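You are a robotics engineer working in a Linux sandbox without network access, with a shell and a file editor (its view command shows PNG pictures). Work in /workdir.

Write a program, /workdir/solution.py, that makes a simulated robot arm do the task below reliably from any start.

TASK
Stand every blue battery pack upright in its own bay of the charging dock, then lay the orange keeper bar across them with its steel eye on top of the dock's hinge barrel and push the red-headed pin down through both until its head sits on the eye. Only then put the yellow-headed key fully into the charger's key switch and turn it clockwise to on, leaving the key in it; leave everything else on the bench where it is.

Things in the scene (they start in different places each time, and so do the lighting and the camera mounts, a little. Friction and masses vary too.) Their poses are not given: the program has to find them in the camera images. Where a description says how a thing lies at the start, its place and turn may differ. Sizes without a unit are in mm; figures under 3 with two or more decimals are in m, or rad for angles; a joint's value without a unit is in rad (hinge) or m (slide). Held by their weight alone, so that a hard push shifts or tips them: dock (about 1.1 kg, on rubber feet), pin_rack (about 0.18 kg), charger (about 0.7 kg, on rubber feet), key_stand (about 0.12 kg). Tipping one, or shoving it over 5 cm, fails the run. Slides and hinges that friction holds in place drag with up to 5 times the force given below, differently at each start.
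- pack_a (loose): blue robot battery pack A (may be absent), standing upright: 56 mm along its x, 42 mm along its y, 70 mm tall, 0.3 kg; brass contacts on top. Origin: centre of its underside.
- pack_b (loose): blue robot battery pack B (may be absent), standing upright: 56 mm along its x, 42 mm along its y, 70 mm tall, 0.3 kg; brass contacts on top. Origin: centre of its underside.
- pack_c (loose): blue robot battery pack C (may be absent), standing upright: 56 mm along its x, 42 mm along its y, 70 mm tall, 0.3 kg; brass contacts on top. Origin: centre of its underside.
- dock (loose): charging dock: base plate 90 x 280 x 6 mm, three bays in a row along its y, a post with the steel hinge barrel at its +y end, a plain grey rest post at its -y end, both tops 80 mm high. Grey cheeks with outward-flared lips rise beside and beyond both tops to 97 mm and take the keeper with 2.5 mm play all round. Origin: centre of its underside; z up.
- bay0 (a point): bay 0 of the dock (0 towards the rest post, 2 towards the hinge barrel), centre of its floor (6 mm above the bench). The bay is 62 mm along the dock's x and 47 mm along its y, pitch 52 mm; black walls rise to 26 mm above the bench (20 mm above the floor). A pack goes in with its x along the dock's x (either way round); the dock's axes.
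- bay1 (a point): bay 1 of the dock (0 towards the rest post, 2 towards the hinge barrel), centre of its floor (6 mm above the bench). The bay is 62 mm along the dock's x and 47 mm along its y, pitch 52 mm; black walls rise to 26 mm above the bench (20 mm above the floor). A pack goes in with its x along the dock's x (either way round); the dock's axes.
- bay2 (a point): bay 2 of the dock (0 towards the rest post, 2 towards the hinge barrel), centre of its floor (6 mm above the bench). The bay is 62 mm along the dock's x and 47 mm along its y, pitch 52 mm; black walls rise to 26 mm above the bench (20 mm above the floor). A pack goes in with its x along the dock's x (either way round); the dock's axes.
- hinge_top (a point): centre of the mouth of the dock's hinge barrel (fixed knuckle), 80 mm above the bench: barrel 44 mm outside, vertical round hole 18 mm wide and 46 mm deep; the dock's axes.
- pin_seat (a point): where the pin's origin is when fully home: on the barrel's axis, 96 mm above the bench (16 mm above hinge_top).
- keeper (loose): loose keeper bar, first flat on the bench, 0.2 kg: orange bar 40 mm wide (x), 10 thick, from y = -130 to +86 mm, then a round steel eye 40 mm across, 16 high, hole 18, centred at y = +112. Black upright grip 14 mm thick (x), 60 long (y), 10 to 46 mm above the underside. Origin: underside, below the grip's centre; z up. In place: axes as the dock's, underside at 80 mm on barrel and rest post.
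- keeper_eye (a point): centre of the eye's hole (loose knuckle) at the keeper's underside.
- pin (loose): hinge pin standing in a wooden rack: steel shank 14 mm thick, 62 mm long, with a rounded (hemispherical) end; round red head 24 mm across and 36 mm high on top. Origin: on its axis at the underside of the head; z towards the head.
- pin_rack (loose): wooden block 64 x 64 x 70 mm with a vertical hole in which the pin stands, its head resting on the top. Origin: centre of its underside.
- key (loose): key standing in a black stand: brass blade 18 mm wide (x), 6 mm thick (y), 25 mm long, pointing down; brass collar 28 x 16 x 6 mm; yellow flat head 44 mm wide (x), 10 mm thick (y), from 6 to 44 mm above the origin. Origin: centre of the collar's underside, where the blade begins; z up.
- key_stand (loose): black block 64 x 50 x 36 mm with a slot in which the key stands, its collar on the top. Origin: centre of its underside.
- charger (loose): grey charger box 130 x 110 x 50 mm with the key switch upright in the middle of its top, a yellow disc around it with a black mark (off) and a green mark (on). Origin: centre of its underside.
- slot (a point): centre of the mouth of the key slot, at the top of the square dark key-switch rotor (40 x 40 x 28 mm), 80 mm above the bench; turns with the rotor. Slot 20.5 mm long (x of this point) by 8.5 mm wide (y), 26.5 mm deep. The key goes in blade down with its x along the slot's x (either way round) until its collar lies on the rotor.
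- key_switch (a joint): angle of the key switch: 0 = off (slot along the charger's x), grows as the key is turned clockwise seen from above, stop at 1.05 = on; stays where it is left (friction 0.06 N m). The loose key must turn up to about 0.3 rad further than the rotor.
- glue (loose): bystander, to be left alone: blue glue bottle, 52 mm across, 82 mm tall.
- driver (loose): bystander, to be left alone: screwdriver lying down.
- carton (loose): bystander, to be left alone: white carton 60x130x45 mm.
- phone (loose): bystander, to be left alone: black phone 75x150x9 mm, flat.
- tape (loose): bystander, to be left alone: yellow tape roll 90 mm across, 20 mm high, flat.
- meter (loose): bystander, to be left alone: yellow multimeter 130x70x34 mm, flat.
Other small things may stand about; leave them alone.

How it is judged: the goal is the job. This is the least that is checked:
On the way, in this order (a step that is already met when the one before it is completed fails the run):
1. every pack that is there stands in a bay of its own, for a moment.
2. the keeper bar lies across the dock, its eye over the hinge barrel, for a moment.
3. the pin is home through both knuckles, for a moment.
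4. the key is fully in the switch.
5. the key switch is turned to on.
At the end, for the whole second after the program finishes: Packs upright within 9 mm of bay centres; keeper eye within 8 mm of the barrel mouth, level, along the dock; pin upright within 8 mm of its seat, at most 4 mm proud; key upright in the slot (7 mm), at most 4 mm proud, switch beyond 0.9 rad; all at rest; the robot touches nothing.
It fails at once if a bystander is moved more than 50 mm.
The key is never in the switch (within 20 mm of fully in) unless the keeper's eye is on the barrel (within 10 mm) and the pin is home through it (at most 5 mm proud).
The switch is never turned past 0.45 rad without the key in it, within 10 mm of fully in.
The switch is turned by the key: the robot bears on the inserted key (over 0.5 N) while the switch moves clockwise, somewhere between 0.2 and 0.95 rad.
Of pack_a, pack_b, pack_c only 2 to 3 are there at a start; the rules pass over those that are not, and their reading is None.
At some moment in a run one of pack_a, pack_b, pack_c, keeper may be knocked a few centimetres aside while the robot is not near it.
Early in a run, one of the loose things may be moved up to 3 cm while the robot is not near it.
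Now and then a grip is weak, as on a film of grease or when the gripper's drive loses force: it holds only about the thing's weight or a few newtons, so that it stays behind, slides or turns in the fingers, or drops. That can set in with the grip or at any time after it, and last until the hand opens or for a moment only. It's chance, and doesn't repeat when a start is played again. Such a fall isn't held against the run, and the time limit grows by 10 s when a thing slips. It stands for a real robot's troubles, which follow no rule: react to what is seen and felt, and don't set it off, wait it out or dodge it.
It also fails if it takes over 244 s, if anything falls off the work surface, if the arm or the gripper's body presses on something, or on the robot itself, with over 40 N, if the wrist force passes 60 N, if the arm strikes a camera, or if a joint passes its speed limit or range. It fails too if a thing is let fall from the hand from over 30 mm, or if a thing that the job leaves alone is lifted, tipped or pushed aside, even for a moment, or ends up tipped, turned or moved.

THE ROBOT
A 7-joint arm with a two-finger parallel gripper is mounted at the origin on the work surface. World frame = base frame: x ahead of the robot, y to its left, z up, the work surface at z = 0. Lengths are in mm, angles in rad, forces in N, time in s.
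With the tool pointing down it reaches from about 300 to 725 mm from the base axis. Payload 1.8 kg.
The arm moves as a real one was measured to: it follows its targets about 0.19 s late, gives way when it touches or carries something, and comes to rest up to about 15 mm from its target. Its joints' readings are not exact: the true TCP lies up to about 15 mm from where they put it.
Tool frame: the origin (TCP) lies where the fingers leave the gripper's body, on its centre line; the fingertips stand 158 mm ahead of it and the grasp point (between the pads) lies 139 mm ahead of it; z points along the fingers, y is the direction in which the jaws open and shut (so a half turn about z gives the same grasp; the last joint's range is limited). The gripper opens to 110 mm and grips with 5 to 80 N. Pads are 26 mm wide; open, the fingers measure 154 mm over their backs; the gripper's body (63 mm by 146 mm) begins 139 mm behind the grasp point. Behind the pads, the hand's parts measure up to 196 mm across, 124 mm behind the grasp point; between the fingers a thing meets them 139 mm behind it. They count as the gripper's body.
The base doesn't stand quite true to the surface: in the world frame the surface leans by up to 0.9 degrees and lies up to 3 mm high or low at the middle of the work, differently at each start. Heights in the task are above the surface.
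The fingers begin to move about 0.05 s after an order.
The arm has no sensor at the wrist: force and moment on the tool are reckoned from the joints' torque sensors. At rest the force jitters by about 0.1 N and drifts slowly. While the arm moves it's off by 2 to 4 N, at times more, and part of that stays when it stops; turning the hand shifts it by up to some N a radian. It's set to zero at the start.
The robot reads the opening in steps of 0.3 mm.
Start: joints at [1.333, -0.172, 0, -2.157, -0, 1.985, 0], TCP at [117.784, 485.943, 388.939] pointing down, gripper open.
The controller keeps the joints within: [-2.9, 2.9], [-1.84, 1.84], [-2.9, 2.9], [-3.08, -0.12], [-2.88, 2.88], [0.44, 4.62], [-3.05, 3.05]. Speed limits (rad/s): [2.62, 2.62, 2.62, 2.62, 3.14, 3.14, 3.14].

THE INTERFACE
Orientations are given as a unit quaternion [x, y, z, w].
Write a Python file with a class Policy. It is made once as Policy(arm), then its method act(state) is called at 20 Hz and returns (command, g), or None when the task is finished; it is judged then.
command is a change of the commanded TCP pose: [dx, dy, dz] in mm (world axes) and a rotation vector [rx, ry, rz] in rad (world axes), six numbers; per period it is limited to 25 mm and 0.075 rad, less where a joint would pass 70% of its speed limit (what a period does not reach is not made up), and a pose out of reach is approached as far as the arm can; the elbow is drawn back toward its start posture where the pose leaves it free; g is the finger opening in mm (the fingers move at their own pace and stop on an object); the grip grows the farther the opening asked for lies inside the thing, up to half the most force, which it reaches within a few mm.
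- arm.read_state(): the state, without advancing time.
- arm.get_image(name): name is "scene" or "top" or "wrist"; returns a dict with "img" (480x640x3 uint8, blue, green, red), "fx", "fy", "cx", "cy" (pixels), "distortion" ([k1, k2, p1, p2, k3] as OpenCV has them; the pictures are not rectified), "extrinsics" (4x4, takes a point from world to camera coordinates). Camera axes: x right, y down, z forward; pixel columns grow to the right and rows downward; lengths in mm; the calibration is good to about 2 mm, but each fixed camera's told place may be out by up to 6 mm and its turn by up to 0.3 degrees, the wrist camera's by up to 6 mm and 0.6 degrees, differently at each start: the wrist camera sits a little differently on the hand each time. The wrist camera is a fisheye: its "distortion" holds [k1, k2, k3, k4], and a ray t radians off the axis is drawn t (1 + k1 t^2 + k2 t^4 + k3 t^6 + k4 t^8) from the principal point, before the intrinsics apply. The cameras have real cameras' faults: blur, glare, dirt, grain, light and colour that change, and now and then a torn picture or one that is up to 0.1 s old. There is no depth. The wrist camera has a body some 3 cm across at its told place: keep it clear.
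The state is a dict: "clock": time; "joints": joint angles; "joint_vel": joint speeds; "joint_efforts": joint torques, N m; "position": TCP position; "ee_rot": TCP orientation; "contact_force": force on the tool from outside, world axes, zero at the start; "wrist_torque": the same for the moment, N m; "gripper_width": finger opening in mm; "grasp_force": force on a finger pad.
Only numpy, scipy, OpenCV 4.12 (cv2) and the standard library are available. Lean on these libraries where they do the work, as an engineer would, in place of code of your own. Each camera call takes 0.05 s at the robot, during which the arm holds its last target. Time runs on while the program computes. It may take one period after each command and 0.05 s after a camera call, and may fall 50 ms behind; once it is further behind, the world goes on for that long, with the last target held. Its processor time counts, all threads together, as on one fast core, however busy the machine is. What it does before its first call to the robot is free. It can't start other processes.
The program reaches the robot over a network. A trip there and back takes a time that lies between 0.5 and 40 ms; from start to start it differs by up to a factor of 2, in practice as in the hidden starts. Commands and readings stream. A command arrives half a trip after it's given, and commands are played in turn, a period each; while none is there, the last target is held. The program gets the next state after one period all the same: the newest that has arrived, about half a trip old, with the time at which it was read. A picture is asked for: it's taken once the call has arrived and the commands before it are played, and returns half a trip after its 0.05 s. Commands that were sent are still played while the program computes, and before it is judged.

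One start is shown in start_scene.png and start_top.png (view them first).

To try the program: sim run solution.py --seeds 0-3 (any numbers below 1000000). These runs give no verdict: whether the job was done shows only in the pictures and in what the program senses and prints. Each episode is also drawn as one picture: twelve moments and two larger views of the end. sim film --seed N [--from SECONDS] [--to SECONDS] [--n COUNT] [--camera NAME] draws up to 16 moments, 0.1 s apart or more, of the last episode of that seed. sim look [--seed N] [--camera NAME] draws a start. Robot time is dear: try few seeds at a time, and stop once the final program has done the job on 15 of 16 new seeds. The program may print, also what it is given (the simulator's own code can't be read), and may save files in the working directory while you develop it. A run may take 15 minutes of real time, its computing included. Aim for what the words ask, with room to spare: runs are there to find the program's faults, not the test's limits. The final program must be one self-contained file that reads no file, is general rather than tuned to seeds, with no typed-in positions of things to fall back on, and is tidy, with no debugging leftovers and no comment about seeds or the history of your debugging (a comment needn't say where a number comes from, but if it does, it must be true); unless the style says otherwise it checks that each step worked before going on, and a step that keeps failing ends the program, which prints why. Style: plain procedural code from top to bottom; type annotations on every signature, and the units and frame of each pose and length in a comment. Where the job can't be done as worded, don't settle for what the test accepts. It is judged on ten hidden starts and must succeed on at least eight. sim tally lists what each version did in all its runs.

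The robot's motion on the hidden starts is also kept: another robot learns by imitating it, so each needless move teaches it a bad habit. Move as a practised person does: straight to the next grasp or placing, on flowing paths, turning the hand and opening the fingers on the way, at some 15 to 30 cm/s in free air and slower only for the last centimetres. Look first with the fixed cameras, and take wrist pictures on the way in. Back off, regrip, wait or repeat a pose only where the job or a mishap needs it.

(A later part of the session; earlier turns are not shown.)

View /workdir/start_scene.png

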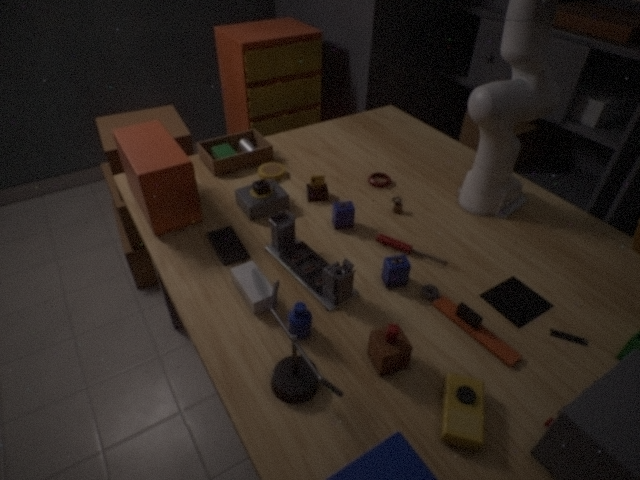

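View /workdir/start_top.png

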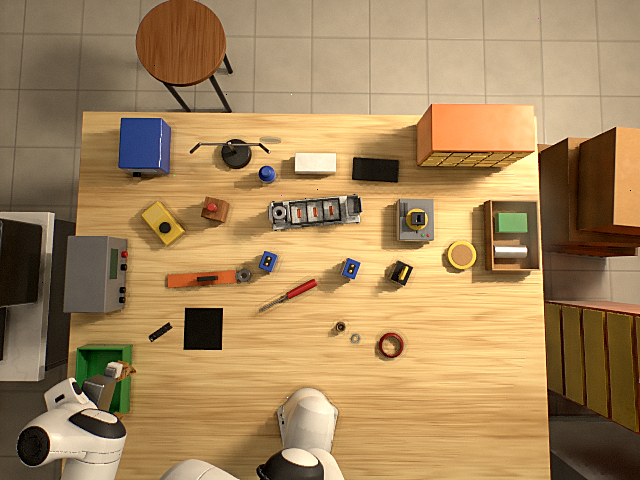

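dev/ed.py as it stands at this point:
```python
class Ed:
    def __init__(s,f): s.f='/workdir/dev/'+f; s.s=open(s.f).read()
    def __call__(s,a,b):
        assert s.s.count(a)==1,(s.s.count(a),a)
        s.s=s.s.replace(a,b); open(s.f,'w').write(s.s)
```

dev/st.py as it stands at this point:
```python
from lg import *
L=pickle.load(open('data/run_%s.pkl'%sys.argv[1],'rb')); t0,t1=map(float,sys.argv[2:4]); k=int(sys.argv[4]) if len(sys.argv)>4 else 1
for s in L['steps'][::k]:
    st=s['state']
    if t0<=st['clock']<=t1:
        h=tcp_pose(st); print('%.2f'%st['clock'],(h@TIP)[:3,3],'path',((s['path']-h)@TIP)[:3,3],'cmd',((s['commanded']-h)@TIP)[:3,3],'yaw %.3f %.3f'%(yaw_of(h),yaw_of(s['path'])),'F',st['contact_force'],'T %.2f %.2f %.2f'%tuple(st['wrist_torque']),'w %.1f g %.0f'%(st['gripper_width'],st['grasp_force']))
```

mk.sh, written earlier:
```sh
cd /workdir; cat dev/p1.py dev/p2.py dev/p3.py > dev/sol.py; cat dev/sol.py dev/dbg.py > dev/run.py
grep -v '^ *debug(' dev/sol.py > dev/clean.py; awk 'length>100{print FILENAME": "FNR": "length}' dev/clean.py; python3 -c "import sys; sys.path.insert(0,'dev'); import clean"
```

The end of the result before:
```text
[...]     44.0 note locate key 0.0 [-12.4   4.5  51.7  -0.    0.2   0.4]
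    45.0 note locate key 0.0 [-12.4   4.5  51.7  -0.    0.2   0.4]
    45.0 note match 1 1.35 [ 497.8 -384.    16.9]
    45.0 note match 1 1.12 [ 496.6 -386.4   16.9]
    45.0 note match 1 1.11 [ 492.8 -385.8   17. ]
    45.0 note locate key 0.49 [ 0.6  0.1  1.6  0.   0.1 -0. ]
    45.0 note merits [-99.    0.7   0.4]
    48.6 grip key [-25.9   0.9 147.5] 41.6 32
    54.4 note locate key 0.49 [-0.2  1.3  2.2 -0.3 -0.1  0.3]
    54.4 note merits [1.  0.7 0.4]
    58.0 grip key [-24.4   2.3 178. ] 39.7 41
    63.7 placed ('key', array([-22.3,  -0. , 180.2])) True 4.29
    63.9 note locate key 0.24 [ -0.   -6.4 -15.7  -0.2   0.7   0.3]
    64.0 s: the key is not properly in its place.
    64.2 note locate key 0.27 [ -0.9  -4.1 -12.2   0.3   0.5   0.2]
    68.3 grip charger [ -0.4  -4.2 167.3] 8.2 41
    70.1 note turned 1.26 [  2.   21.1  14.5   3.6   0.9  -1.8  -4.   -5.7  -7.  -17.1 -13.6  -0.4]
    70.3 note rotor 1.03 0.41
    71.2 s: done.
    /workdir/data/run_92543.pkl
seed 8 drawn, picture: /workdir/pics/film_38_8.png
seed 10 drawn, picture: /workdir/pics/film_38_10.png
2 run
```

```bash
cd /workdir && python3 - <<'E'
import sys; sys.path.insert(0,'dev'); from ed import Ed
r=Ed('p3.py')
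r('''    debug('note', 'merits', np.array(merits))
''','''    debug('note', 'merits', np.array(merits))
    if max(merits) < -7:
        raise Failure(f"the {thing.name} has fallen where the fingers cannot get at it")
''')
r("    yield from grip(robot, thing, lambda: thing.pose @ hand, width, depth + reserve / 2, 14, reserve)","    depth += reserve / 2\n    yield from grip(robot, thing, lambda: thing.pose @ hand, width, depth, 14, reserve)")
r('''    depth = np.ptp(outline(part.shape, thing.pose)[:, 2])
    reserve = 12 * (part.shape in SMALL)
    depth += reserve / 2
''','''    reserve = 12 * (part.shape in SMALL)  # mm
    depth = np.ptp(outline(part.shape, thing.pose)[:, 2]) + reserve / 2
''')
r('''            if colour_match(picture, part.shape, pose) < 0.8 or unit(OPPONENT @ colour) @ hue > 0.97:
''','''            is_known = unit(OPPONENT @ colour) @ hue > 0.97
            if is_known or colour_match(picture, part.shape, pose) < 0.8:
''')
r('''def sits_at(thing: Thing, seat: Array) -> bool:
    """Whether the thing's pose is that of one standing in a seat at this pose."""''','''def sits_at(thing: Thing, seat: Array, within: float = 7) -> bool:
    """Whether the thing stands in a seat at this pose, to within so many mm."""''')
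r("max(errors) < 7 and","max(errors) < within and")
r("    return sits_at(thing, seat) if is_seen else felt","    return sits_at(thing, seat, 12 if felt else 7) if is_seen else felt")
r("    if thing.seen_from is None:\n        share_offset","    debug('note' if apart(pose, thing.pose) > 14 else 'x', 'MOVED', thing.name, difference(thing.pose, pose) * [1, 1, 1, 57, 57, 57], share)\n    if thing.seen_from is None:\n        share_offset")
E
sh dev/mk.sh; export OMP_NUM_THREADS=1; python3 dev/st.py 92543 15.6 16.9 2 | cut -c1-150; sim film --seed 10 --from 14 --to 18 --n 8 --camera scene; sim run dev/run.py --seeds 11-14 | grep -v "' found '"
```

```text
15.61 [619.9 104.5 169. ] path [ 10.2  22.4 -28.9] cmd [  9.1  29.8 -26.9] yaw -0.082 0.088 F [ 1.3  0.3 -0.1] T -0.09 -0.01 0.04 w 40.5 g 0
15.77 [618.4 115.7 156.2] path [ 13.4  16.4 -22. ] cmd [ 14.6  18.3 -20.9] yaw 0.010 0.205 F [ 1.3 -0.5  0.9] T -0.05 0.25 0.31 w 37.0 g 0
15.87 [619.7 125.1 145.5] path [ 13.1   9.9 -14.7] cmd [ 15.4   9.3 -13.8] yaw 0.072 0.321 F [ 0.9 -0.2  0. ] T 0.03 -0.09 0.16 w 36.7 g 0
15.97 [619.6 131.1 137.3] path [13.7  5.6 -8.4] cmd [16.6  5.  -7.2] yaw 0.161 0.438 F [-0.4 -0.6  0.3] T 0.03 -0.19 0.02 w 36.7 g 0
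16.07 [620.6 133.  132.5] path [13.   4.6 -4.6] cmd [16.5  3.9 -3.3] yaw 0.268 0.554 F [-0.5 -0.2  1. ] T -0.16 -0.36 -0.11 w 36.7 g 0
16.17 [622.2 134.3 130.2] path [11.6  3.9 -4.7] cmd [15.6  3.1 -3.2] yaw 0.382 0.670 F [-1.6 -0.3 -0.2] T 0.17 -0.69 -0.30 w 36.7 g 0
16.27 [623.9 135.3 129.3] path [10.   3.2 -9.4] cmd [14.5  2.4 -7.8] yaw 0.498 0.787 F [-1.2 -0.5  0.3] T 0.25 -0.70 -0.24 w 36.7 g 0
16.37 [625.7 136.  128.2] path [  8.3   2.6 -16. ] cmd [ 13.1   1.9 -14.4] yaw 0.615 0.903 F [ 0.1 -0.3  0.8] T 0.28 -0.60 -0.04 w 36.7 g 0
16.47 [627.6 137.1 124.5] path [  6.4   1.7 -21.6] cmd [ 11.4   0.9 -20. ] yaw 0.733 1.020 F [0.2 0.4 1.7] T 0.17 -0.64 0.01 w 36.7 g 0
16.57 [629.5 139.  117. ] path [  4.5  -0.2 -24.5] cmd [  9.8  -1.6 -22.7] yaw 0.850 1.136 F [-0.3 -0.2  1.7] T 0.41 -0.74 -0.10 w 36.7 g 0
16.67 [631.6 141.3 106. ] path [  2.4  -2.5 -24.2] cmd [  9.7  -4.9 -25.1] yaw 0.967 1.252 F [-0.9 -1.4  1.5] T 0.75 -0.86 -0.30 w 36.7 g 0
16.77 [632.  141.9  93.9] path [  2.1  -3.1 -21.9] cmd [  8.4  -6.3 -20.9] yaw 1.080 1.350 F [-1.2  0.5  8.3] T -0.43 -0.60 -0.11 w 36.7 g 4
16.87 [639.  140.2  89.3] path [ -5.   -1.4 -20.6] cmd [ -0.3  -4.7 -16.7] yaw 1.185 1.415 F [-0.5 -1.3  6. ] T 0.39 -1.24 -0.05 w 36.7 g 1
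picture: /workdir/pics/part_0_10.png
seed 11: ran (57.4 s, 1.32 s of it while the program computed)
  peaks (forces smoothed over 0.04 s; joint_speed as a share of its limit): {'wrist_N': 9.39, 'joint_speed': 0.56}
  printed:
    0.0 note fingers 0.6
    0.0 found ('dock', array([640.7,   3.8,  -0.6])) 1.14
    0.0 found ('charger', array([ 619.6, -313.3,   79.2])) 0.95
    0.0 found ('keeper', array([426.4, 242.9,  -0.5])) 1.6
    0.0 found ('pack', array([474.7, -58.5,  -0. ])) 1.66
    0.0 found ('pack', array([481.3, 137.9,  -0. ])) 1.66
    0.0 found ('pack', array([ 495.9, -170. ,   -0.1])) 1.35
    0.0 found ('key', array([638.2, 277.7,  36.3])) 1.27
    0.0 found ('pin', array([ 393.1, -297.3,   69.9])) 1.09
    3.1 note MOVED pack [18.6 -1.2 -4.4  0.3 -0.4 -1.8] 0.54
    4.9 grip pack [  0.6   0.9 191.3] 54.4 40
    6.6 note slid [-1.7 -0.2  5.7 -0.1 -2.4 -0.1] 0.76
    9.3 placed ('pack', array([ -1.1,  -0.2, 197. ])) True -3.37
    9.5 note locate pack 0.73 [-0.7  0.9  2.  -0.2 -0.3  0.1]
    12.6 grip pack [ -0.8   1.6 190.8] 54.1 40
    16.9 placed ('pack', array([ -0.3,   0. , 190.8])) True -5.75
    17.1 note locate pack 0.7 [-0.7  0.7  0.3 -0.5 -0.5 -0.3]
    20.2 grip pack [  0.6   1.5 191.2] 54.1 40
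    24.5 placed ('pack', array([  0.3,   0. , 191.2])) True -2.8
    24.7 note locate pack 0.63 [-0.8  2.6  0.8  0.8 -0.5 -0.3]
    28.1 grip keeper [  0.4   0.5 171.4] 12.2 40
    32.0 placed ('keeper', array([  0.6,   0. , 171.5])) True -4.49
    32.2 note locate keeper 0.77 [ 0.7  0.5  1.2 -0.4 -1.2 -0.1]
    34.2 note MOVED pin [-16.7  -2.4   2.5  -0.8  -0.3   0.2] 0.59
    35.8 grip pin [  0.4   0.8 161.9] 19.9 40
    41.3 placed ('pin', array([  0.6,   0. , 161.9])) True -2.92
    41.5 note locate pin 0.63 [-0.4 -0.  -1.3  0.  -0.1 -0. ]
    44.4 grip key [  0.6  -0.1 166.6] 8.4 43
    50.3 s: the key caught 17 mm short of its place.
    52.8 placed ('key', array([  0.5,   0. , 166.6])) True -3.28
    54.9 note turned 1.31 [32.5 32.  30.6 27.8 27.7 26.3 26.  25.7 27.7 34.  40.4 42.7]
    55.1 note rotor 1.06 0.54
    56.0 s: done.
    /workdir/data/run_23424.pkl
seed 12: ran (48.68 s, 0.69 s of it while the program computed)
  peaks (forces smoothed over 0.04 s; joint_speed as a share of its limit): {'wrist_N': 8.5, 'joint_speed': 0.55}
  printed:
    0.0 note fingers 0.62
    0.0 found ('dock', array([647.2,  -6.1,   0.1])) 1.4
    0.0 found ('charger', array([ 644.7, -285.1,   79.1])) 1.48
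    0.0 found ('keeper', array([364.7, 438.6,  -0.5])) 1.54
    0.0 found ('pack', array([444.1,  96.3,  -0. ])) 1.86
    0.0 found ('pack', array([ 406.8, -136.6,   -0.1])) 1.72
    0.0 found ('key', array([ 433.7, -225.6,   35.6])) 1.52
    0.0 found ('pin', array([563.1, 217.2,  70.1])) 1.56
    4.6 grip pack [  0.9   0.4 191.3] 54.4 40
    9.1 placed ('pack', array([  0.6,   0. , 191.3])) True -1.3
    9.3 note locate pack 0.68 [-0.9  0.3 -0.  -0.2 -0.  -0.1]
    12.8 grip pack [ -0.1   1.2 190.9] 54.4 40
    17.2 placed ('pack', array([  0.1,   0. , 190.9])) True -4.75
    17.4 note locate pack 0.63 [-1.1  1.1  0.1 -0.2 -0.  -0.2]
    20.2 note MOVED keeper [ 1.  16.  -2.9  0.  -0.9 -0.4] 0.45
    21.9 grip keeper [  1.   -1.  170.9] 12.0 40
    26.6 placed ('keeper', array([  0.5,   0. , 170.9])) True -1.33
    26.8 note locate keeper 0.75 [-0.1 -2.  -0.5 -0.6 -0.6 -0.5]
    29.7 grip pin [  0.2   0.6 162.9] 21.2 40
    33.7 placed ('pin', array([  0. ,   0. , 162.9])) True 3.97
    33.9 note locate pin 0.64 [-1.5  0.7 -1.3  0.  -0.  -0. ]
    37.6 grip key [  0.9   0.5 166.7] 8.2 41
    41.8 s: the key caught 18 mm short of its place.
    44.3 placed ('key', array([  0.9,   0. , 166.7])) True -1.32
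    46.2 note turned 1.29 [28.2 28.1 25.7 26.6 16.6 27.5 21.2 15.4 21.8 20.7 26.6 33.6]
    46.4 note rotor 1.05 0.53
    47.4 s: done.
    /workdir/data/run_87803.pkl
seed 13: ran (55.28 s, 1.23 s of it while the program computed)
  peaks (forces smoothed over 0.04 s; joint_speed as a share of its limit): {'wrist_N': 8.87, 'joint_speed': 0.54}
  printed:
    0.0 note fingers 0.63
    0.0 found ('dock', array([652.5, 160.1,   0.7])) 1.32
    0.0 found ('charger', array([ 646.7, -293.3,   79.3])) 1.35
    0.0 found ('keeper', array([409.5, 363.1,   1.1])) 1.44
    0.0 found ('pack', array([453. ,  16.2,   0. ])) 1.78
    0.0 found ('pack', array([ 442. , -149.6,   -0. ])) 1.76
    0.0 found ('pack', array([418.4, 187.6,   0.2])) 1.65
    0.0 found ('key', array([ 465.9, -309.5,   35.9])) 1.38
    0.0 found ('pin', array([576.4, 366.2,  70.3])) 1.05
    4.4 grip pack [  1.    1.1 190.5] 54.1 40
    8.7 placed ('pack', array([  0.5,   0. , 190.5])) True -2.72
    8.9 note locate pack 0.72 [-0.2  0.5  0.6 -0.1 -0.1 -0.2]
    12.1 grip pack [  0.3   1.3 191.1] 54.1 40
    16.3 placed ('pack', array([  0.6,   0. , 191.1])) True -2.85
    16.5 note locate pack 0.67 [-0.1  1.9 -0.7  0.5 -0.2  0.1]
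    20.3 grip pack [ -0.8   0.9 190.9] 54.1 40
    25.3 placed ('pack', array([ -0.5,   0. , 190.9])) True -2.21
    25.5 note locate pack 0.62 [-0.5  1.3  0.1  0.4 -0.5 -0.2]
    29.0 grip keeper [  1.    0.5 171. ] 12.0 40
    33.8 placed ('keeper', array([  0.7,   0. , 171. ])) True 0.28
    34.0 note locate keeper 0.82 [-0.2  0.2 -0.9 -1.  -0.5  0.2]
    36.9 grip pin [  0.1  -0.4 162.2] 20.9 40
    42.3 placed ('pin', array([  0. ,   0. , 162.2])) True -2.06
    42.5 note locate pin 0.55 [-1.4  0.1  0.5 -0.2  0.  -0. ]
    47.0 grip key [  0.8   0.4 166.8] 8.2 40
    50.9 placed ('key', array([  0.7,   0. , 166.8])) True -1.03
    52.8 note turned 1.26 [-58.8 -69.8 -66.5 -69.  -79.4 -83.1 -81.7 -79.4 -77.7 -81.3 -70.4 -60. ]
    53.0 note rotor 1.06 0.59
    53.9 s: done.
    /workdir/data/run_41403.pkl
seed 14: ran (45.13 s, 1.3 s of it while the program computed)
  peaks (forces smoothed over 0.04 s; joint_speed as a share of its limit): {'wrist_N': 10.24, 'joint_speed': 0.54}
  printed:
    0.0 note fingers 0.63
    0.0 found ('dock', array([573.6,   2.6,   0.9])) 1.31
    0.0 found ('charger', array([ 565. , -353.2,   79.6])) 1.47
    0.0 found ('keeper', array([371.9, 203.5,  -0.2])) 1.58
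    0.0 found ('pack', array([443.4, -74.2,   0. ])) 1.77
    0.0 found ('pack', array([ 372.2, -191. ,   -0. ])) 1.67
    0.0 found ('key', array([ 378.9, -329.8,   36. ])) 1.47
    0.0 found ('pin', array([612.6, 263.2,  70.4])) 1.2
    3.7 note MOVED pack [ 10.  -10.9   1.2   0.1  -0.2  -1.2] 0.67
    5.5 grip pack [  1.1   0.3 191.9] 54.4 40
    9.2 placed ('pack', array([  0.8,   0. , 191.9])) True -3.43
    9.4 note locate pack 0.69 [-0.2 -0.4 -0.1 -0.9 -0.2  0.4]
    12.8 grip pack [  0.5   0.9 191.8] 54.4 40
    17.0 placed ('pack', array([  0.2,   0. , 191.8])) True -4.13
    17.2 note locate pack 0.66 [-0.4  1.1 -0.3 -0.1 -0.3  0.4]
    20.9 grip keeper [  1.1  -0.7 171.2] 12.0 40
    25.0 placed ('keeper', array([  0.6,   0. , 171.2])) True -3.51
    25.2 note locate keeper 0.68 [ 0.2 -2.5 -0.2 -1.  -0.9 -0.1]
    28.4 grip pin [ -0.2   0.4 163.2] 19.3 40
    33.0 placed ('pin', array([ -0.3,   0. , 163.2])) True -1.47
    33.2 note locate pin 0.51 [-0.8  0.3  0.8 -0.1  0.1 -0. ]
    37.1 grip key [  0.7   0.2 167.5] 8.2 40
    40.9 placed ('key', array([  0.5,   0. , 167.5])) True -3.56
    42.7 note turned 1.26 [18.5 12.3 10.2 16.9 15.9 14.8 11.7 10.9 14.3 14.  22.1 27.3]
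    42.9 note rotor 1.06 0.56
    43.8 s: done.
    /workdir/data/run_71938.pkl
seed 11 drawn, picture: /workdir/pics/film_42_11.png
seed 12 drawn, picture: /workdir/pics/film_42_12.png
seed 13 drawn, picture: /workdir/pics/film_42_13.png
seed 14 drawn, picture: /workdir/pics/film_42_14.png
4 run
```

```bash
cd /workdir && export OMP_NUM_THREADS=1; python3 dev/lg.py 23424 46.5 53 track | cut -c1-170; python3 dev/lg.py 23424 48.0 49.6 move | cut -c1-130;python3 dev/lg.py 23424 51.4 52.9 move | cut -c1-130; python3 dev/lg.py 87803 38.5 44.5 track | cut -c1-170; python3 dev/lg.py 87803 39.9 41.2 move | cut -c1-130;  python3 dev/lg.py 87803 43.0 44.3 move | cut -c1-130;  python3 dev/lg.py 87803 32.6 33.8 move | cut -c1-130
```

View /workdir/pics/film_42_12.png

```text
46.73 #41 track charger prior [ 637.5 -322.7   74.7] fit [ 630.7 -327.5   85.3] [ 0.5 -1.1 -6.4] sd [0.4 0.6 1.3] share 0.51 hand [ 639. -147.  341.] cpu 53
47.30 #42 track charger prior [ 630.7 -327.5   85.3] fit [ 629.5 -326.7   83. ] [-0.8 -0.9 -6. ] sd [0.3 0.2 1.1] share 0.61 hand [ 629. -279.  349.] cpu 23
47.82 #43 track charger prior [ 629.6 -327.1   83.8] fit [ 629.  -325.9   82.3] [-0.8 -0.6 -5.5] sd [0.3 0.2 1.1] share 0.71 hand [ 631. -323.  313.] cpu 21
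50.53 #44 track charger prior [ 629.  -326.    83.2] fit [ 629.2 -324.8   82.2] [-1.  -0.4 -5.5] sd [0.3 0.2 1. ] share 0.71 hand [ 628. -324.  273.] cpu 28
50.85 #45 track charger prior [ 629.1 -325.    82.9] fit [ 629.1 -325.6   82. ] [-1.1 -0.5 -5.6] sd [0.3 0.2 1.1] share 0.72 hand [ 628. -325.  307.] cpu 34
48.03 miss   2.6 h   42.3 real   45.7 [ -2.3  -1.2 -39.5   0.1  -0.2  -0. ] 13 F [-0.8  1.4  0.1] v [ -2.  -0. -43.] w 8.4 g 43 cp
48.08 miss   2.3 h   40.2 real   43.8 [ -2.1  -0.9 -36.6   0.1  -0.2  -0. ] 13 F [-1.3  1.9  0.4] v [ -1.  -0. -41.] w 8.4 g 43 cp
48.13 miss   1.9 h   38.1 real   42.5 [ -1.8  -0.6 -34.6   0.1  -0.2  -0. ] 13 F [-1.2  1.8  0.4] v [ -1.  -0. -39.] w 8.4 g 43 cp
48.18 miss   1.6 h   36.2 real   41.4 [ -1.6  -0.  -33.2   0.1  -0.2  -0. ] 13 F [-1.4  2.   1. ] v [ -1.  -0. -38.] w 8.4 g 43 cp
48.23 miss   1.7 h   34.3 real   40.4 [ -1.6   0.5 -32.3   0.1  -0.1  -0. ] 13 F [-1.4  1.7  1.1] v [ -1.  -0. -26.] w 8.4 g 43 cp
48.28 miss   1.8 h   33.0 real   39.2 [ -1.6   0.8 -32.2   0.1  -0.    0. ] 13 F [-1.7  2.   1.3] v [ -0.  -0. -18.] w 8.4 g 43 cp
48.33 miss   1.9 h   32.0 real   37.9 [ -1.6   1.1 -32.2   0.    0.    0. ] 13 F [-1.4  2.   2. ] v [ -0.  -0. -15.] w 8.4 g 43 cp
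48.38 miss   1.9 h   31.3 real   36.4 [ -1.5   1.2 -32.1   0.    0.1   0.1] 13 F [-1.4  1.8  2. ] v [ -0.  -0. -15.] w 8.4 g 43 cp
48.43 miss   1.7 h   30.5 real   34.9 [ -1.3   1.1 -31.7   0.    0.1   0.1] 13 F [-1.4  1.9  1.5] v [ -0.  -0. -13.] w 8.4 g 43 cp
48.48 miss   1.4 h   29.9 real   33.4 [ -1.    0.9 -31.    0.    0.1   0. ] 13 F [-1.4  1.7  1.4] v [ -0.  -0. -33.] w 8.4 g 43 cp
48.53 miss   0.0 h   28.2 real   32.1 [ -0.7   0.6 -29.1  -0.    0.    0. ] 0 F [-1.2  1.5  1.2] v [ -0.  -0. -34.] w 8.4 g 43 cpu
48.58 miss   0.0 h   26.5 real   30.9 [ -0.4   0.2 -27.   -0.    0.   -0. ] 0 F [-1.4  1.5  1.6] v [ -0.  -0. -34.] w 8.4 g 43 cpu
48.63 miss   0.0 h   24.8 real   29.9 [ -0.2  -0.1 -24.9  -0.    0.   -0.1] 0 F [-1.1  1.5  1.8] v [ -0.  -0. -34.] w 8.4 g 43 cpu
48.68 miss   0.0 h   23.1 real   28.8 [ -0.1  -0.4 -23.1  -0.   -0.   -0.1] 0 F [-1.3  1.6  1.6] v [ -0.  -0. -34.] w 8.4 g 43 cpu
48.73 miss   0.0 h   21.4 real   27.8 [ -0.   -0.6 -21.6  -0.    0.   -0.1] 0 F [-1.1  1.6  2.3] v [ -0.  -0. -34.] w 8.4 g 43 cpu
48.78 miss   0.0 h   19.7 real   26.6 [  0.   -0.7 -20.3  -0.    0.   -0.2] 0 F [-1.8  1.6  2.4] v [ -0.  -0. -34.] w 8.4 g 43 cpu
48.83 miss   0.0 h   18.0 real   25.2 [  0.1  -0.7 -19.1  -0.    0.   -0.1] 0 F [-1.8  1.6  2.3] v [ -0.  -0. -34.] w 8.4 g 43 cpu
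48.88 miss   0.0 h   16.3 real   23.7 [  0.2  -0.7 -17.7   0.    0.   -0.1] 0 F [-1.6  1.7  1.9] v [ -0.  -0. -34.] w 8.4 g 43 cpu
48.93 miss   0.0 h   14.6 real   22.0 [  0.2  -0.6 -16.2   0.    0.   -0.1] 0 F [-1.6  1.6  2.1] v [ -0.  -0. -34.] w 8.4 g 43 cpu
48.98 miss   0.0 h   12.9 real   20.3 [  0.3  -0.5 -14.6   0.    0.   -0. ] 0 F [-1.2  1.7  2.1] v [ -0.  -0. -34.] w 8.4 g 43 cpu
49.03 miss   0.0 h   11.2 real   18.4 [  0.4  -0.4 -12.8   0.    0.   -0. ] 0 F [-1.4  2.2  2.2] v [ -0.  -0. -34.] w 8.4 g 43 cpu
49.08 miss   0.1 h    9.5 real   16.6 [  0.4  -0.3 -10.9   0.    0.   -0. ] 1 F [-2.3  3.   9.4] v [-1.  2.  6.] w 8.4 g 44 cpu 2
49.13 miss   0.1 h    9.8 real   16.5 [  0.4  -0.2 -11.1   0.    0.   -0. ] 1 F [-2.2  2.7  7.8] v [-1.  1. -3.] w 8.4 g 43 cpu 1
49.18 miss   0.2 h    9.7 real   16.6 [  0.2  -0.2 -12.6   0.    0.1  -0. ] 1 F [-2.7  2.9  8.5] v [-2.  2.  3.] w 8.4 g 43 cpu 7
49.23 miss   0.2 h    9.8 real   16.6 [  0.1  -0.2 -14.4   0.    0.1  -0. ] 1 F [-2.7  3.1  8.3] v [-3.  3.  1.] w 8.4 g 43 cpu 3
49.28 miss   0.2 h    9.9 real   16.6 [  0.2  -0.4 -15.6   0.    0.1  -0. ] 1 F [-2.6  3.1  8.3] v [-2.  3.  1.] w 8.4 g 43 cpu 4
49.33 miss   0.3 h    9.9 real   16.6 [  0.3  -0.5 -16.4   0.    0.1  -0. ] 1 F [-2.8  2.9  7.7] v [-15.  15.  -4.] w 8.4 g 43 cpu
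49.38 miss   0.3 h    9.7 real   16.7 [  1.   -1.1 -16.6   0.    0.1   0.5] 1 F [-2.4  3.1  7.1] v [-18.   9.  -8.] w 8.4 g 43 cpu
49.43 miss   0.4 h    9.3 real   16.7 [  1.8  -1.5 -16.1   0.    0.1   1. ] 1 F [-2.5  3.   6.9] v [-20.   2. -10.] w 8.4 g 43 cpu
49.48 miss   0.4 h    8.8 real   16.8 [  2.6  -1.5 -15.7   0.    0.1   1.5] 1 F [-1.9  2.5  6.2] v [-17.  -7. -16.] w 8.4 g 43 cpu
49.53 miss   0.5 h    8.0 real   16.8 [  3.2  -0.9 -15.    0.1   0.1   1.7] 1 F [-1.9  2.4  6.1] v [-13. -13. -16.] w 8.4 g 43 cpu
49.58 miss   0.5 h    7.2 real   16.7 [  3.4   0.1 -14.3   0.1   0.2   1.8] 1 F [-1.9  2.4  6.2] v [ -7. -17. -16.] w 8.4 g 43 cpu
51.42 miss   0.0 h   28.5 real   31.5 [  0.8  -0.  -26.3  -0.1  -0.1  -0.1] 0 F [-1.7  0.8  0.3] v [ -0.  -0. -34.] w 8.4 g 43 cpu
51.47 miss   0.0 h   26.8 real   29.3 [  0.7  -0.1 -23.8  -0.1  -0.2  -0.1] 0 F [-2.2  0.3  0.4] v [ -0.  -0. -34.] w 8.4 g 43 cpu
51.52 miss   0.0 h   25.1 real   27.6 [  0.5  -0.1 -21.7  -0.1  -0.2  -0.1] 0 F [-2.8  0.3  0.8] v [ -0.  -0. -34.] w 8.4 g 43 cpu
51.57 miss   0.0 h   23.4 real   26.4 [  0.3  -0.1 -20.1  -0.   -0.1  -0.1] 0 F [-2.6  0.7  1.3] v [ -0.  -0. -34.] w 8.4 g 43 cpu
51.62 miss   0.0 h   21.7 real   25.3 [  0.1  -0.1 -18.9  -0.   -0.1  -0.1] 0 F [-2.9  0.3  1.3] v [ -0.  -0. -34.] w 8.4 g 43 cpu
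51.67 miss   0.0 h   20.0 real   24.3 [ -0.   -0.  -17.8  -0.   -0.1  -0.1] 0 F [-2.9  0.5  0.9] v [ -0.  -0. -34.] w 8.4 g 43 cpu
51.72 miss   0.0 h   18.3 real   23.2 [ -0.1   0.  -16.8  -0.   -0.   -0.1] 0 F [-2.6  0.5  0.9] v [ -0.  -0. -34.] w 8.4 g 43 cpu
51.77 miss   0.0 h   16.6 real   22.0 [ -0.2   0.1 -15.7   0.   -0.   -0.1] 0 F [-2.5  0.8  0.8] v [ -0.  -0. -34.] w 8.4 g 43 cpu
51.82 miss   0.0 h   14.9 real   20.7 [ -0.1   0.1 -14.6   0.    0.   -0.1] 0 F [-2.5  0.8  0.7] v [ -0.  -0. -34.] w 8.4 g 43 cpu
51.87 miss   0.0 h   13.2 real   19.2 [ -0.    0.2 -13.2   0.    0.   -0.1] 0 F [-3.   0.8  0.6] v [ -0.  -0. -34.] w 8.4 g 43 cpu
51.92 miss   0.1 h   11.5 real   17.7 [  0.1   0.2 -11.8   0.    0.   -0.1] 1 F [-3.1  1.3  4.6] v [ -1.   0. -21.] w 8.4 g 44 cpu
51.97 miss   0.1 h   10.4 real   16.7 [  0.2   0.1 -10.8   0.    0.   -0.1] 1 F [-2.9  1.5  0.5] v [ -1.   1. -34.] w 8.4 g 43 cpu
52.02 miss   0.1 h    8.7 real   15.2 [ 0.  -0.2 -9.8 -0.   0.  -0.1] 1 F [-2.5  1.   1. ] v [  0.   0. -34.] w 8.4 g 43 cpu 8
52.07 miss   0.1 h    7.0 real   13.5 [-0.1 -0.6 -8.4 -0.   0.  -0.1] 1 F [-2.4  1.   0.9] v [  0.   0. -34.] w 8.4 g 43 cpu 6
52.12 miss   0.1 h    5.3 real   11.7 [-0.1 -0.7 -6.5 -0.   0.  -0.1] 1 F [-1.9  0.7  1. ] v [  0.   0. -34.] w 8.4 g 43 cpu 7
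52.17 miss   0.1 h    3.6 real    9.8 [ 0.  -0.7 -4.5 -0.   0.  -0.1] 1 F [-1.   1.2  0.8] v [  0.   0. -34.] w 8.4 g 43 cpu 8
52.22 miss   0.1 h    1.9 real    7.9 [ 0.1 -0.6 -2.5 -0.   0.  -0.1] 1 F [-0.8  1.3  1.2] v [  1.   1. -34.] w 8.4 g 43 cpu 3
52.27 miss   0.1 h    0.2 real    6.0 [ 0.1 -0.5 -0.4 -0.   0.  -0.1] 1 F [-1.2  1.2  1. ] v [  0.   0. -34.] w 8.4 g 43 cpu 6
52.32 miss   0.1 h   -1.5 real    4.2 [-0.  -0.6  1.5 -0.   0.  -0.1] 1 F [-1.1  1.3  1.2] v [  0.   0. -34.] w 8.4 g 43 cpu 7
52.37 miss   0.1 h   -3.2 real    2.4 [-0.1 -0.6  3.3 -0.   0.  -0.1] 1 F [-0.6  1.4  1.1] v [  2.   1. -34.] w 8.4 g 43 cpu 5
52.42 miss   0.1 h   -4.9 real    0.7 [-0.2 -0.7  5.1 -0.   0.  -0.1] 1 F [-0.8  1.7  0.7] v [  2.   1. -34.] w 8.4 g 43 cpu 1
52.47 miss   0.1 h   -6.6 real   -1.0 [-0.3 -0.8  6.8 -0.   0.  -0.1] 1 F [-0.6  2.1 -0. ] v [  3.   3. -34.] w 8.4 g 43 cpu 3
52.52 miss   0.1 h   -8.3 real   -2.6 [-0.5 -1.   8.4 -0.   0.  -0.1] 1 F [-0.7  2.1  0. ] v [  3.   3. -34.] w 8.4 g 43 cpu 7
52.57 miss   0.1 h  -10.0 real   -3.2 [-0.6 -1.1 10.1 -0.   0.  -0.1] 1 F [-2.6  3.   5.2] v [ -1.   5. -34.] w 8.4 g 43 cpu 2
52.62 miss   0.1 h  -11.7 real   -3.0 [-0.8 -1.4 10.6 -0.   0.1 -0.1] 1 F [-1.9  2.4  4.6] v [  0.   3. -34.] w 8.4 g 43 cpu 7
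52.67 miss   0.1 h  -13.4 real   -3.1 [-0.9 -1.4 10.5 -0.   0.1 -0.1] 1 F [-1.9  2.4  4.3] v [  0.   2. -34.] w 8.4 g 43 cpu 4
52.72 miss   0.1 h  -15.1 real   -3.1 [-0.8 -1.5 10.5 -0.   0.1 -0. ] 1 F [-2.5  2.4  5.4] v [ -1.   3. -34.] w 8.4 g 43 cpu 6
52.77 miss   0.1 h  -16.8 real   -3.2 [-0.7 -1.4 10.6  0.   0.1 -0. ] 1 F [-2.6  2.6  6.4] v [ -1.   4. -34.] w 8.4 g 43 cpu 6
38.57 #36 track charger prior [ 653.9 -298.5   78.6] fit [ 651.1 -302.9   85.9] [ -0.7  -1.1 -10.4] sd [0.5 0.3 1.1] share 0.40 hand [ 470. -249.  308.] cpu 53
39.13 #37 track charger prior [ 651.1 -302.9   85.9] fit [ 648.6 -300.4   86.8] [-1.2 -1.  -9.4] sd [0.2 0.2 0.8] share 0.60 hand [ 595. -284.  307.] cpu 30
39.49 #38 track charger prior [ 649.1 -300.6   86.6] fit [ 648.  -300.    87.1] [-1.2 -1.1 -9.6] sd [0.3 0.2 0.9] share 0.67 hand [ 641. -298.  298.] cpu 21
42.06 #39 track charger prior [ 648.2 -300.2   86.9] fit [ 648.  -299.6   86.8] [-1.1 -0.9 -9.6] sd [0.3 0.2 0.9] share 0.78 hand [ 648. -299.  279.] cpu 31
42.38 #40 track charger prior [ 648.  -299.7   86.9] fit [ 647.8 -300.2   86.5] [-1.1 -0.9 -9.7] sd [0.3 0.2 1. ] share 0.79 hand [ 649. -299.  312.] cpu 21
39.91 miss   2.8 h   32.8 real   39.0 [ -2.    2.  -35.    0.1  -0.    0.1] 13 F [-1.2  2.3  0.7] v [  1.   0. -15.] w 9.5 g 9 cpu
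39.96 miss   2.6 h   32.1 real   37.8 [ -1.8   1.9 -34.9   0.1   0.    0.1] 13 F [-0.9  2.1  0.8] v [  1.   0. -15.] w 9.5 g 9 cpu
40.01 miss   2.3 h   31.3 real   36.5 [ -1.5   1.7 -34.2   0.1   0.    0.1] 13 F [-1.1  2.   0.7] v [  1.   0. -15.] w 9.5 g 9 cpu
40.06 miss   1.9 h   30.6 real   35.1 [ -1.2   1.5 -33.1   0.1  -0.    0.1] 13 F [-1.8  1.8  0.9] v [  0.   0. -13.] w 9.5 g 9 cpu
40.11 miss   1.5 h   29.9 real   33.8 [ -0.8   1.3 -31.9   0.1  -0.    0.1] 13 F [-1.2  1.7  0.9] v [  0.   0. -33.] w 9.5 g 9 cpu
40.16 miss   0.0 h   28.3 real   32.5 [ -0.5   1.1 -29.7   0.   -0.    0.1] 0 F [-1.5  1.9  0.8] v [  0.   0. -34.] w 9.5 g 9 cpu 
40.21 miss   0.0 h   26.6 real   31.3 [ -0.3   0.8 -27.4   0.   -0.    0.1] 0 F [-1.7  1.9  0.9] v [  0.   0. -34.] w 9.5 g 9 cpu 
40.26 miss   0.0 h   24.9 real   30.1 [ -0.3   0.6 -25.3   0.   -0.1   0.1] 0 F [-1.9  1.6  0.8] v [  0.   0. -34.] w 9.5 g 9 cpu 
40.31 miss   0.0 h   23.2 real   28.8 [ -0.4   0.5 -23.3   0.   -0.1   0.1] 0 F [-1.9  1.3  0.5] v [  0.   0. -34.] w 9.5 g 9 cpu 
40.36 miss   0.0 h   21.5 real   27.4 [ -0.6   0.4 -21.6   0.   -0.    0.1] 0 F [-1.9  1.6  0.1] v [  0.   0. -34.] w 9.5 g 9 cpu 
40.41 miss   0.0 h   19.8 real   25.8 [ -0.9   0.3 -19.9   0.   -0.    0.1] 0 F [-1.9  0.9 -0. ] v [  0.   0. -34.] w 9.5 g 9 cpu 
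40.46 miss   0.0 h   18.1 real   24.1 [ -1.1   0.2 -18.3   0.   -0.    0.1] 0 F [-1.7  0.8  0. ] v [  0.   0. -34.] w 9.5 g 9 cpu 
40.51 miss   0.0 h   16.4 real   22.4 [ -1.2   0.2 -16.7   0.   -0.    0. ] 0 F [-1.5  0.8  0.7] v [  0.   0. -34.] w 9.5 g 9 cpu 
40.56 miss   0.0 h   14.7 real   20.6 [ -1.3   0.2 -14.9   0.   -0.    0. ] 0 F [-2.2  1.1  2.2] v [  0.   0. -34.] w 9.5 g 9 cpu 
40.61 miss   0.1 h   13.0 real   19.3 [ -1.2   0.2 -13.1   0.   -0.    0. ] 1 F [-3.   1.7  5. ] v [ -1.  -0. -17.] w 9.5 g 10 cpu
40.66 miss   0.1 h   12.1 real   19.0 [ -1.1   0.3 -12.6   0.   -0.    0. ] 1 F [-3.   1.9  5.7] v [ -2.   0. -11.] w 9.5 g 9 cpu 
40.71 miss   0.2 h   11.5 real   19.0 [ -1.    0.3 -13.5   0.    0.    0. ] 1 F [-2.8  2.1  5.3] v [ -1.   0. -14.] w 9.5 g 9 cpu 
40.76 miss   0.2 h   10.8 real   19.1 [ -1.3   0.4 -14.5   0.    0.1   0. ] 1 F [-2.9  2.1  5. ] v [ -1.   0. -17.] w 9.5 g 9 cpu 
40.81 miss   0.2 h   10.0 real   19.0 [ -1.6   0.4 -15.2   0.    0.1   0. ] 1 F [-3.   2.6  5.3] v [ -2.   1. -14.] w 9.5 g 9 cpu 
40.86 miss   0.3 h    9.3 real   18.9 [ -1.8   0.4 -15.6   0.    0.2   0. ] 1 F [-3.3  2.9  5.7] v [-16.  15. -11.] w 9.8 g 9 cpu 
40.91 miss   0.3 h    8.8 real   18.7 [ -1.2  -0.3 -15.8   0.1   0.2   0.5] 1 F [-3.2  2.9  6.1] v [-20.   9.  -8.] w 9.8 g 9 cpu 
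40.96 miss   0.4 h    8.4 real   18.5 [ -0.5  -0.7 -16.    0.1   0.2   1.1] 1 F [-3.9  2.8  7. ] v [-23.   3.  -1.] w 8.2 g 41 cpu
41.01 miss   0.4 h    8.3 real   18.4 [  0.4  -0.8 -16.5   0.1   0.3   1.5] 1 F [-4.   3.   7.8] v [-23.  -4.   5.] w 8.2 g 41 cpu
41.06 miss   0.5 h    8.6 real   18.4 [  1.2  -0.3 -17.4   0.1   0.3   1.8] 1 F [-3.7  2.7  7.3] v [-18. -11.   2.] w 8.2 g 41 cpu
41.11 miss   0.5 h    8.7 real   18.5 [  1.6   0.5 -18.    0.1   0.3   1.8] 1 F [-2.9  2.5  6.4] v [ -9. -16.  -5.] w 8.2 g 41 cpu
41.16 miss   0.6 h    8.4 real   18.5 [  1.3   1.5 -18.2   0.1   0.4   1.6] 1 F [-2.   2.7  5.6] v [ -0. -18. -12.] w 8.2 g 41 cpu
43.04 miss   0.0 h   25.4 real   27.5 [  0.6   0.5 -21.5  -0.1  -0.2  -0.1] 0 F [-1.4  1.1 -0.9] v [ -0.  -0. -34.] w 8.2 g 41 cpu
43.09 miss   0.0 h   23.7 real   26.2 [  0.4   0.6 -19.9  -0.1  -0.2  -0.1] 0 F [-1.1  1.4 -1. ] v [ -0.  -0. -34.] w 8.2 g 41 cpu
43.14 miss   0.0 h   22.0 real   25.2 [  0.3   0.7 -18.7  -0.   -0.1  -0.1] 0 F [-1.2  1.4 -0.7] v [ -0.  -0. -34.] w 8.2 g 41 cpu
43.19 miss   0.0 h   20.3 real   24.2 [  0.2   0.8 -17.7  -0.   -0.1  -0.1] 0 F [-1.   1.5 -0.8] v [ -0.  -0. -34.] w 8.2 g 41 cpu
43.24 miss   0.0 h   18.6 real   23.2 [  0.1   0.9 -16.7  -0.   -0.1  -0.1] 0 F [-1.4  1.4 -1.1] v [ -0.  -0. -34.] w 8.2 g 41 cpu
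43.29 miss   0.0 h   16.9 real   22.1 [  0.1   0.9 -15.7   0.   -0.   -0. ] 0 F [-0.9  1.1 -0.7] v [ -0.  -0. -34.] w 8.2 g 41 cpu
43.34 miss   0.0 h   15.2 real   20.8 [  0.2   0.9 -14.6   0.   -0.   -0. ] 0 F [-0.8  0.9 -0.6] v [ -0.  -0. -34.] w 8.2 g 41 cpu
43.39 miss   0.0 h   13.5 real   19.4 [  0.2   0.9 -13.3   0.    0.   -0. ] 0 F [-0.7  0.8 -0.8] v [ -0.  -0. -34.] w 8.2 g 41 cpu
43.44 miss   0.0 h   11.8 real   17.8 [  0.3   0.8 -11.9   0.    0.   -0. ] 0 F [-0.4  0.9 -0.7] v [ -0.  -0. -34.] w 8.2 g 41 cpu
43.49 miss   0.0 h   10.1 real   16.1 [  0.5   0.8 -10.3   0.   -0.   -0. ] 0 F [-0.4  1.3 -0.7] v [ -0.  -0. -34.] w 8.2 g 41 cpu
43.54 miss   0.0 h    8.4 real   14.3 [ 0.5  0.8 -8.6  0.  -0.  -0. ] 0 F [-0.2  1.  -0.2] v [ -0.  -0. -34.] w 8.2 g 41 cpu 5
43.59 miss   0.0 h    6.7 real   12.5 [ 0.5  0.8 -6.8  0.  -0.  -0. ] 0 F [-0.4  1.5  0.5] v [ -0.  -0. -34.] w 8.2 g 41 cpu 2
43.64 miss   0.0 h    5.0 real   10.7 [ 0.4  0.7 -5.   0.  -0.  -0. ] 0 F [-0.2  1.3  0.3] v [ -0.  -0. -34.] w 8.2 g 41 cpu 1
43.69 miss   0.0 h    3.3 real    8.9 [ 0.3  0.6 -3.2  0.   0.  -0. ] 0 F [-0.5  1.   0.1] v [ -0.  -0. -34.] w 8.2 g 41 cpu 1
43.74 miss   0.0 h    1.6 real    7.1 [ 0.2  0.5 -1.4  0.   0.  -0. ] 0 F [-0.1  1.5  0.6] v [ -0.  -0. -34.] w 8.2 g 41 cpu 1
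43.79 miss   0.0 h   -0.1 real    5.3 [ 0.1  0.4  0.4  0.   0.  -0. ] 0 F [-0.1  1.6  0.8] v [ -0.  -0. -34.] w 8.2 g 41 cpu 1
43.84 miss   0.0 h   -1.8 real    3.6 [ 0.   0.3  2.2  0.   0.  -0. ] 0 F [-0.7  1.3  0.3] v [ -0.  -0. -34.] w 8.2 g 41 cpu 4
43.89 miss   0.0 h   -3.5 real    1.9 [-0.1  0.2  3.9  0.   0.  -0. ] 0 F [-0.5  1.3 -0.1] v [ -0.  -0. -34.] w 8.2 g 41 cpu 3
43.94 miss   0.0 h   -5.2 real    0.3 [-0.2  0.2  5.6  0.   0.  -0. ] 0 F [-0.5  1.5 -0.1] v [ -0.  -0. -34.] w 8.2 g 41 cpu 4
43.99 miss   0.0 h   -6.9 real   -1.2 [-0.2  0.1  7.2  0.   0.  -0. ] 1 F [-1.   2.   7.5] v [  0.   0. -18.] w 8.2 g 41 cpu 4
44.04 miss   0.0 h   -7.7 real   -1.1 [-0.4  0.2  7.9  0.   0.1 -0. ] 1 F [-1.1  1.8  3.8] v [  0.   0. -34.] w 8.2 g 41 cpu 3
44.09 miss   0.0 h   -9.4 real   -1.1 [-0.7  0.2  7.8  0.1  0.1 -0. ] 1 F [-1.2  2.1  4.1] v [  0.   0. -34.] w 8.2 g 41 cpu 3
44.14 miss   0.0 h  -11.1 real   -1.1 [-0.8  0.3  7.8  0.1  0.1  0. ] 1 F [-1.1  2.1  4.1] v [  0.   0. -34.] w 8.2 g 41 cpu 1
44.19 miss   0.0 h  -12.8 real   -1.2 [-0.9  0.3  8.   0.1  0.1  0. ] 1 F [-1.6  2.2  4.6] v [  0.   0. -34.] w 8.2 g 41 cpu 2
44.24 miss   0.0 h  -14.5 real   -1.3 [-1.   0.4  8.3  0.1  0.1  0. ] 1 F [-1.7  2.1  6. ] v [  0.   0. -30.] w 8.2 g 41 cpu 3
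32.61 miss   0.0 h   48.0 real   54.6 [ -0.1   0.  -49.2   0.    0.    0.2] 0 F [-0.1  1.1  0.6] v [  0.  -0. -32.] w 21.2 g 40 cp
32.66 miss   0.0 h   46.4 real   52.9 [ -0.1  -0.1 -47.5   0.    0.    0.2] 0 F [-0.2  1.3  0.3] v [  0.  -0. -32.] w 21.2 g 40 cp
32.71 miss   0.0 h   44.8 real   51.3 [ -0.2  -0.2 -45.9   0.    0.    0.2] 0 F [-0.6  1.2  0.5] v [  0.  -0. -36.] w 21.2 g 40 cp
32.76 miss   0.0 h   43.0 real   49.7 [ -0.3  -0.2 -44.1   0.    0.    0.2] 0 F [-0.5  1.   0.4] v [  0.  -0. -43.] w 21.2 g 40 cp
32.81 miss   0.0 h   40.8 real   48.0 [ -0.2  -0.1 -41.8  -0.    0.    0.2] 0 F [-1.   1.6  0.3] v [  0.  -0. -52.] w 21.2 g 40 cp
32.86 miss   0.0 h   38.3 real   46.4 [ -0.2  -0.1 -39.2  -0.    0.    0.2] 0 F [-1.3  1.9 -0.1] v [  0.  -0. -61.] w 21.2 g 40 cp
32.91 miss   0.0 h   35.2 real   44.6 [ -0.2   0.  -36.1  -0.    0.    0.2] 0 F [-1.2  2.  -0. ] v [  0.  -0. -63.] w 21.2 g 40 cp
32.96 miss   0.0 h   32.0 real   42.8 [ -0.2   0.1 -33.1  -0.    0.    0.2] 0 F [-1.2  0.9  0.5] v [  0.  -0. -59.] w 21.2 g 40 cp
33.01 miss   0.0 h   29.1 real   40.7 [ -0.1   0.1 -30.4  -0.    0.    0.2] 0 F [-1.3  0.6  0.5] v [  0.  -0. -59.] w 21.2 g 40 cp
33.06 miss   0.0 h   26.1 real   38.3 [  0.    0.3 -27.8  -0.    0.    0.2] 0 F [-0.8  0.4  0.2] v [  0.  -0. -61.] w 21.2 g 40 cp
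33.11 miss   0.0 h   23.1 real   35.6 [  0.1   0.3 -25.1  -0.    0.    0.2] 0 F [-0.8  0.6  0.4] v [  0.  -0. -60.] w 21.2 g 40 cp
33.16 miss   0.0 h   20.1 real   32.7 [  0.1   0.3 -22.4  -0.    0.    0.2] 0 F [-1.1  0.1  0.1] v [  0.  -0. -62.] w 21.2 g 40 cp
33.21 miss   0.0 h   17.0 real   29.6 [  0.1   0.2 -19.4  -0.    0.    0.1] 0 F [-1.1  0.3 -0.5] v [  0.  -0. -70.] w 21.2 g 40 cp
33.26 miss   0.0 h   13.5 real   26.3 [  0.1   0.2 -15.8  -0.    0.    0.1] 0 F [-1.2  0.8 -0.3] v [  0.  -0. -70.] w 21.2 g 40 cp
33.31 miss   0.0 h   10.0 real   23.0 [  0.1   0.2 -12.    0.    0.    0.1] 0 F [-1.2  1.1 -0.7] v [  0.  -0. -70.] w 21.2 g 40 cp
33.36 miss   0.0 h    6.5 real   19.7 [ 0.1  0.1 -8.3  0.   0.   0.1] 0 F [-1.2  1.3 -0. ] v [  0.  -0. -57.] w 21.2 g 40 cpu 4
33.41 miss   0.0 h    3.7 real   16.3 [ 0.1  0.1 -5.3  0.  -0.   0.1] 0 F [-1.6  1.1  0.5] v [  0.  -0. -46.] w 21.2 g 40 cpu 3
33.46 miss   0.0 h    1.4 real   12.8 [ 0.1  0.1 -2.9  0.  -0.   0.1] 0 F [-1.4  1.2  0.3] v [  0.  -0. -37.] w 21.2 g 40 cpu 2
33.51 miss   0.0 h   -0.5 real    9.4 [ 0.1  0.1 -0.9  0.  -0.   0.1] 0 F [-0.9  1.5 -0.5] v [  0.  -0. -32.] w 21.2 g 40 cpu 1
33.56 miss   0.0 h   -2.1 real    6.0 [ 0.2  0.1  0.8  0.  -0.   0.1] 0 F [-0.8  1.4 -1.1] v [  0.  -0. -32.] w 21.2 g 40 cpu 1
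33.61 miss   0.0 h   -3.7 real    3.5 [ 0.2  0.   2.8  0.  -0.   0.1] 1 F [-4.3  2.  13.3] v [-9.  2.  8.] w 21.2 g 40 cpu 1
33.66 miss   0.0 h   -3.3 real    3.8 [ 0.4 -0.2  2.3  0.  -0.   0.1] 1 F [-4.5  0.6  8.6] v [ -9.  -2. -22.] w 21.2 g 40 cpu 2
```

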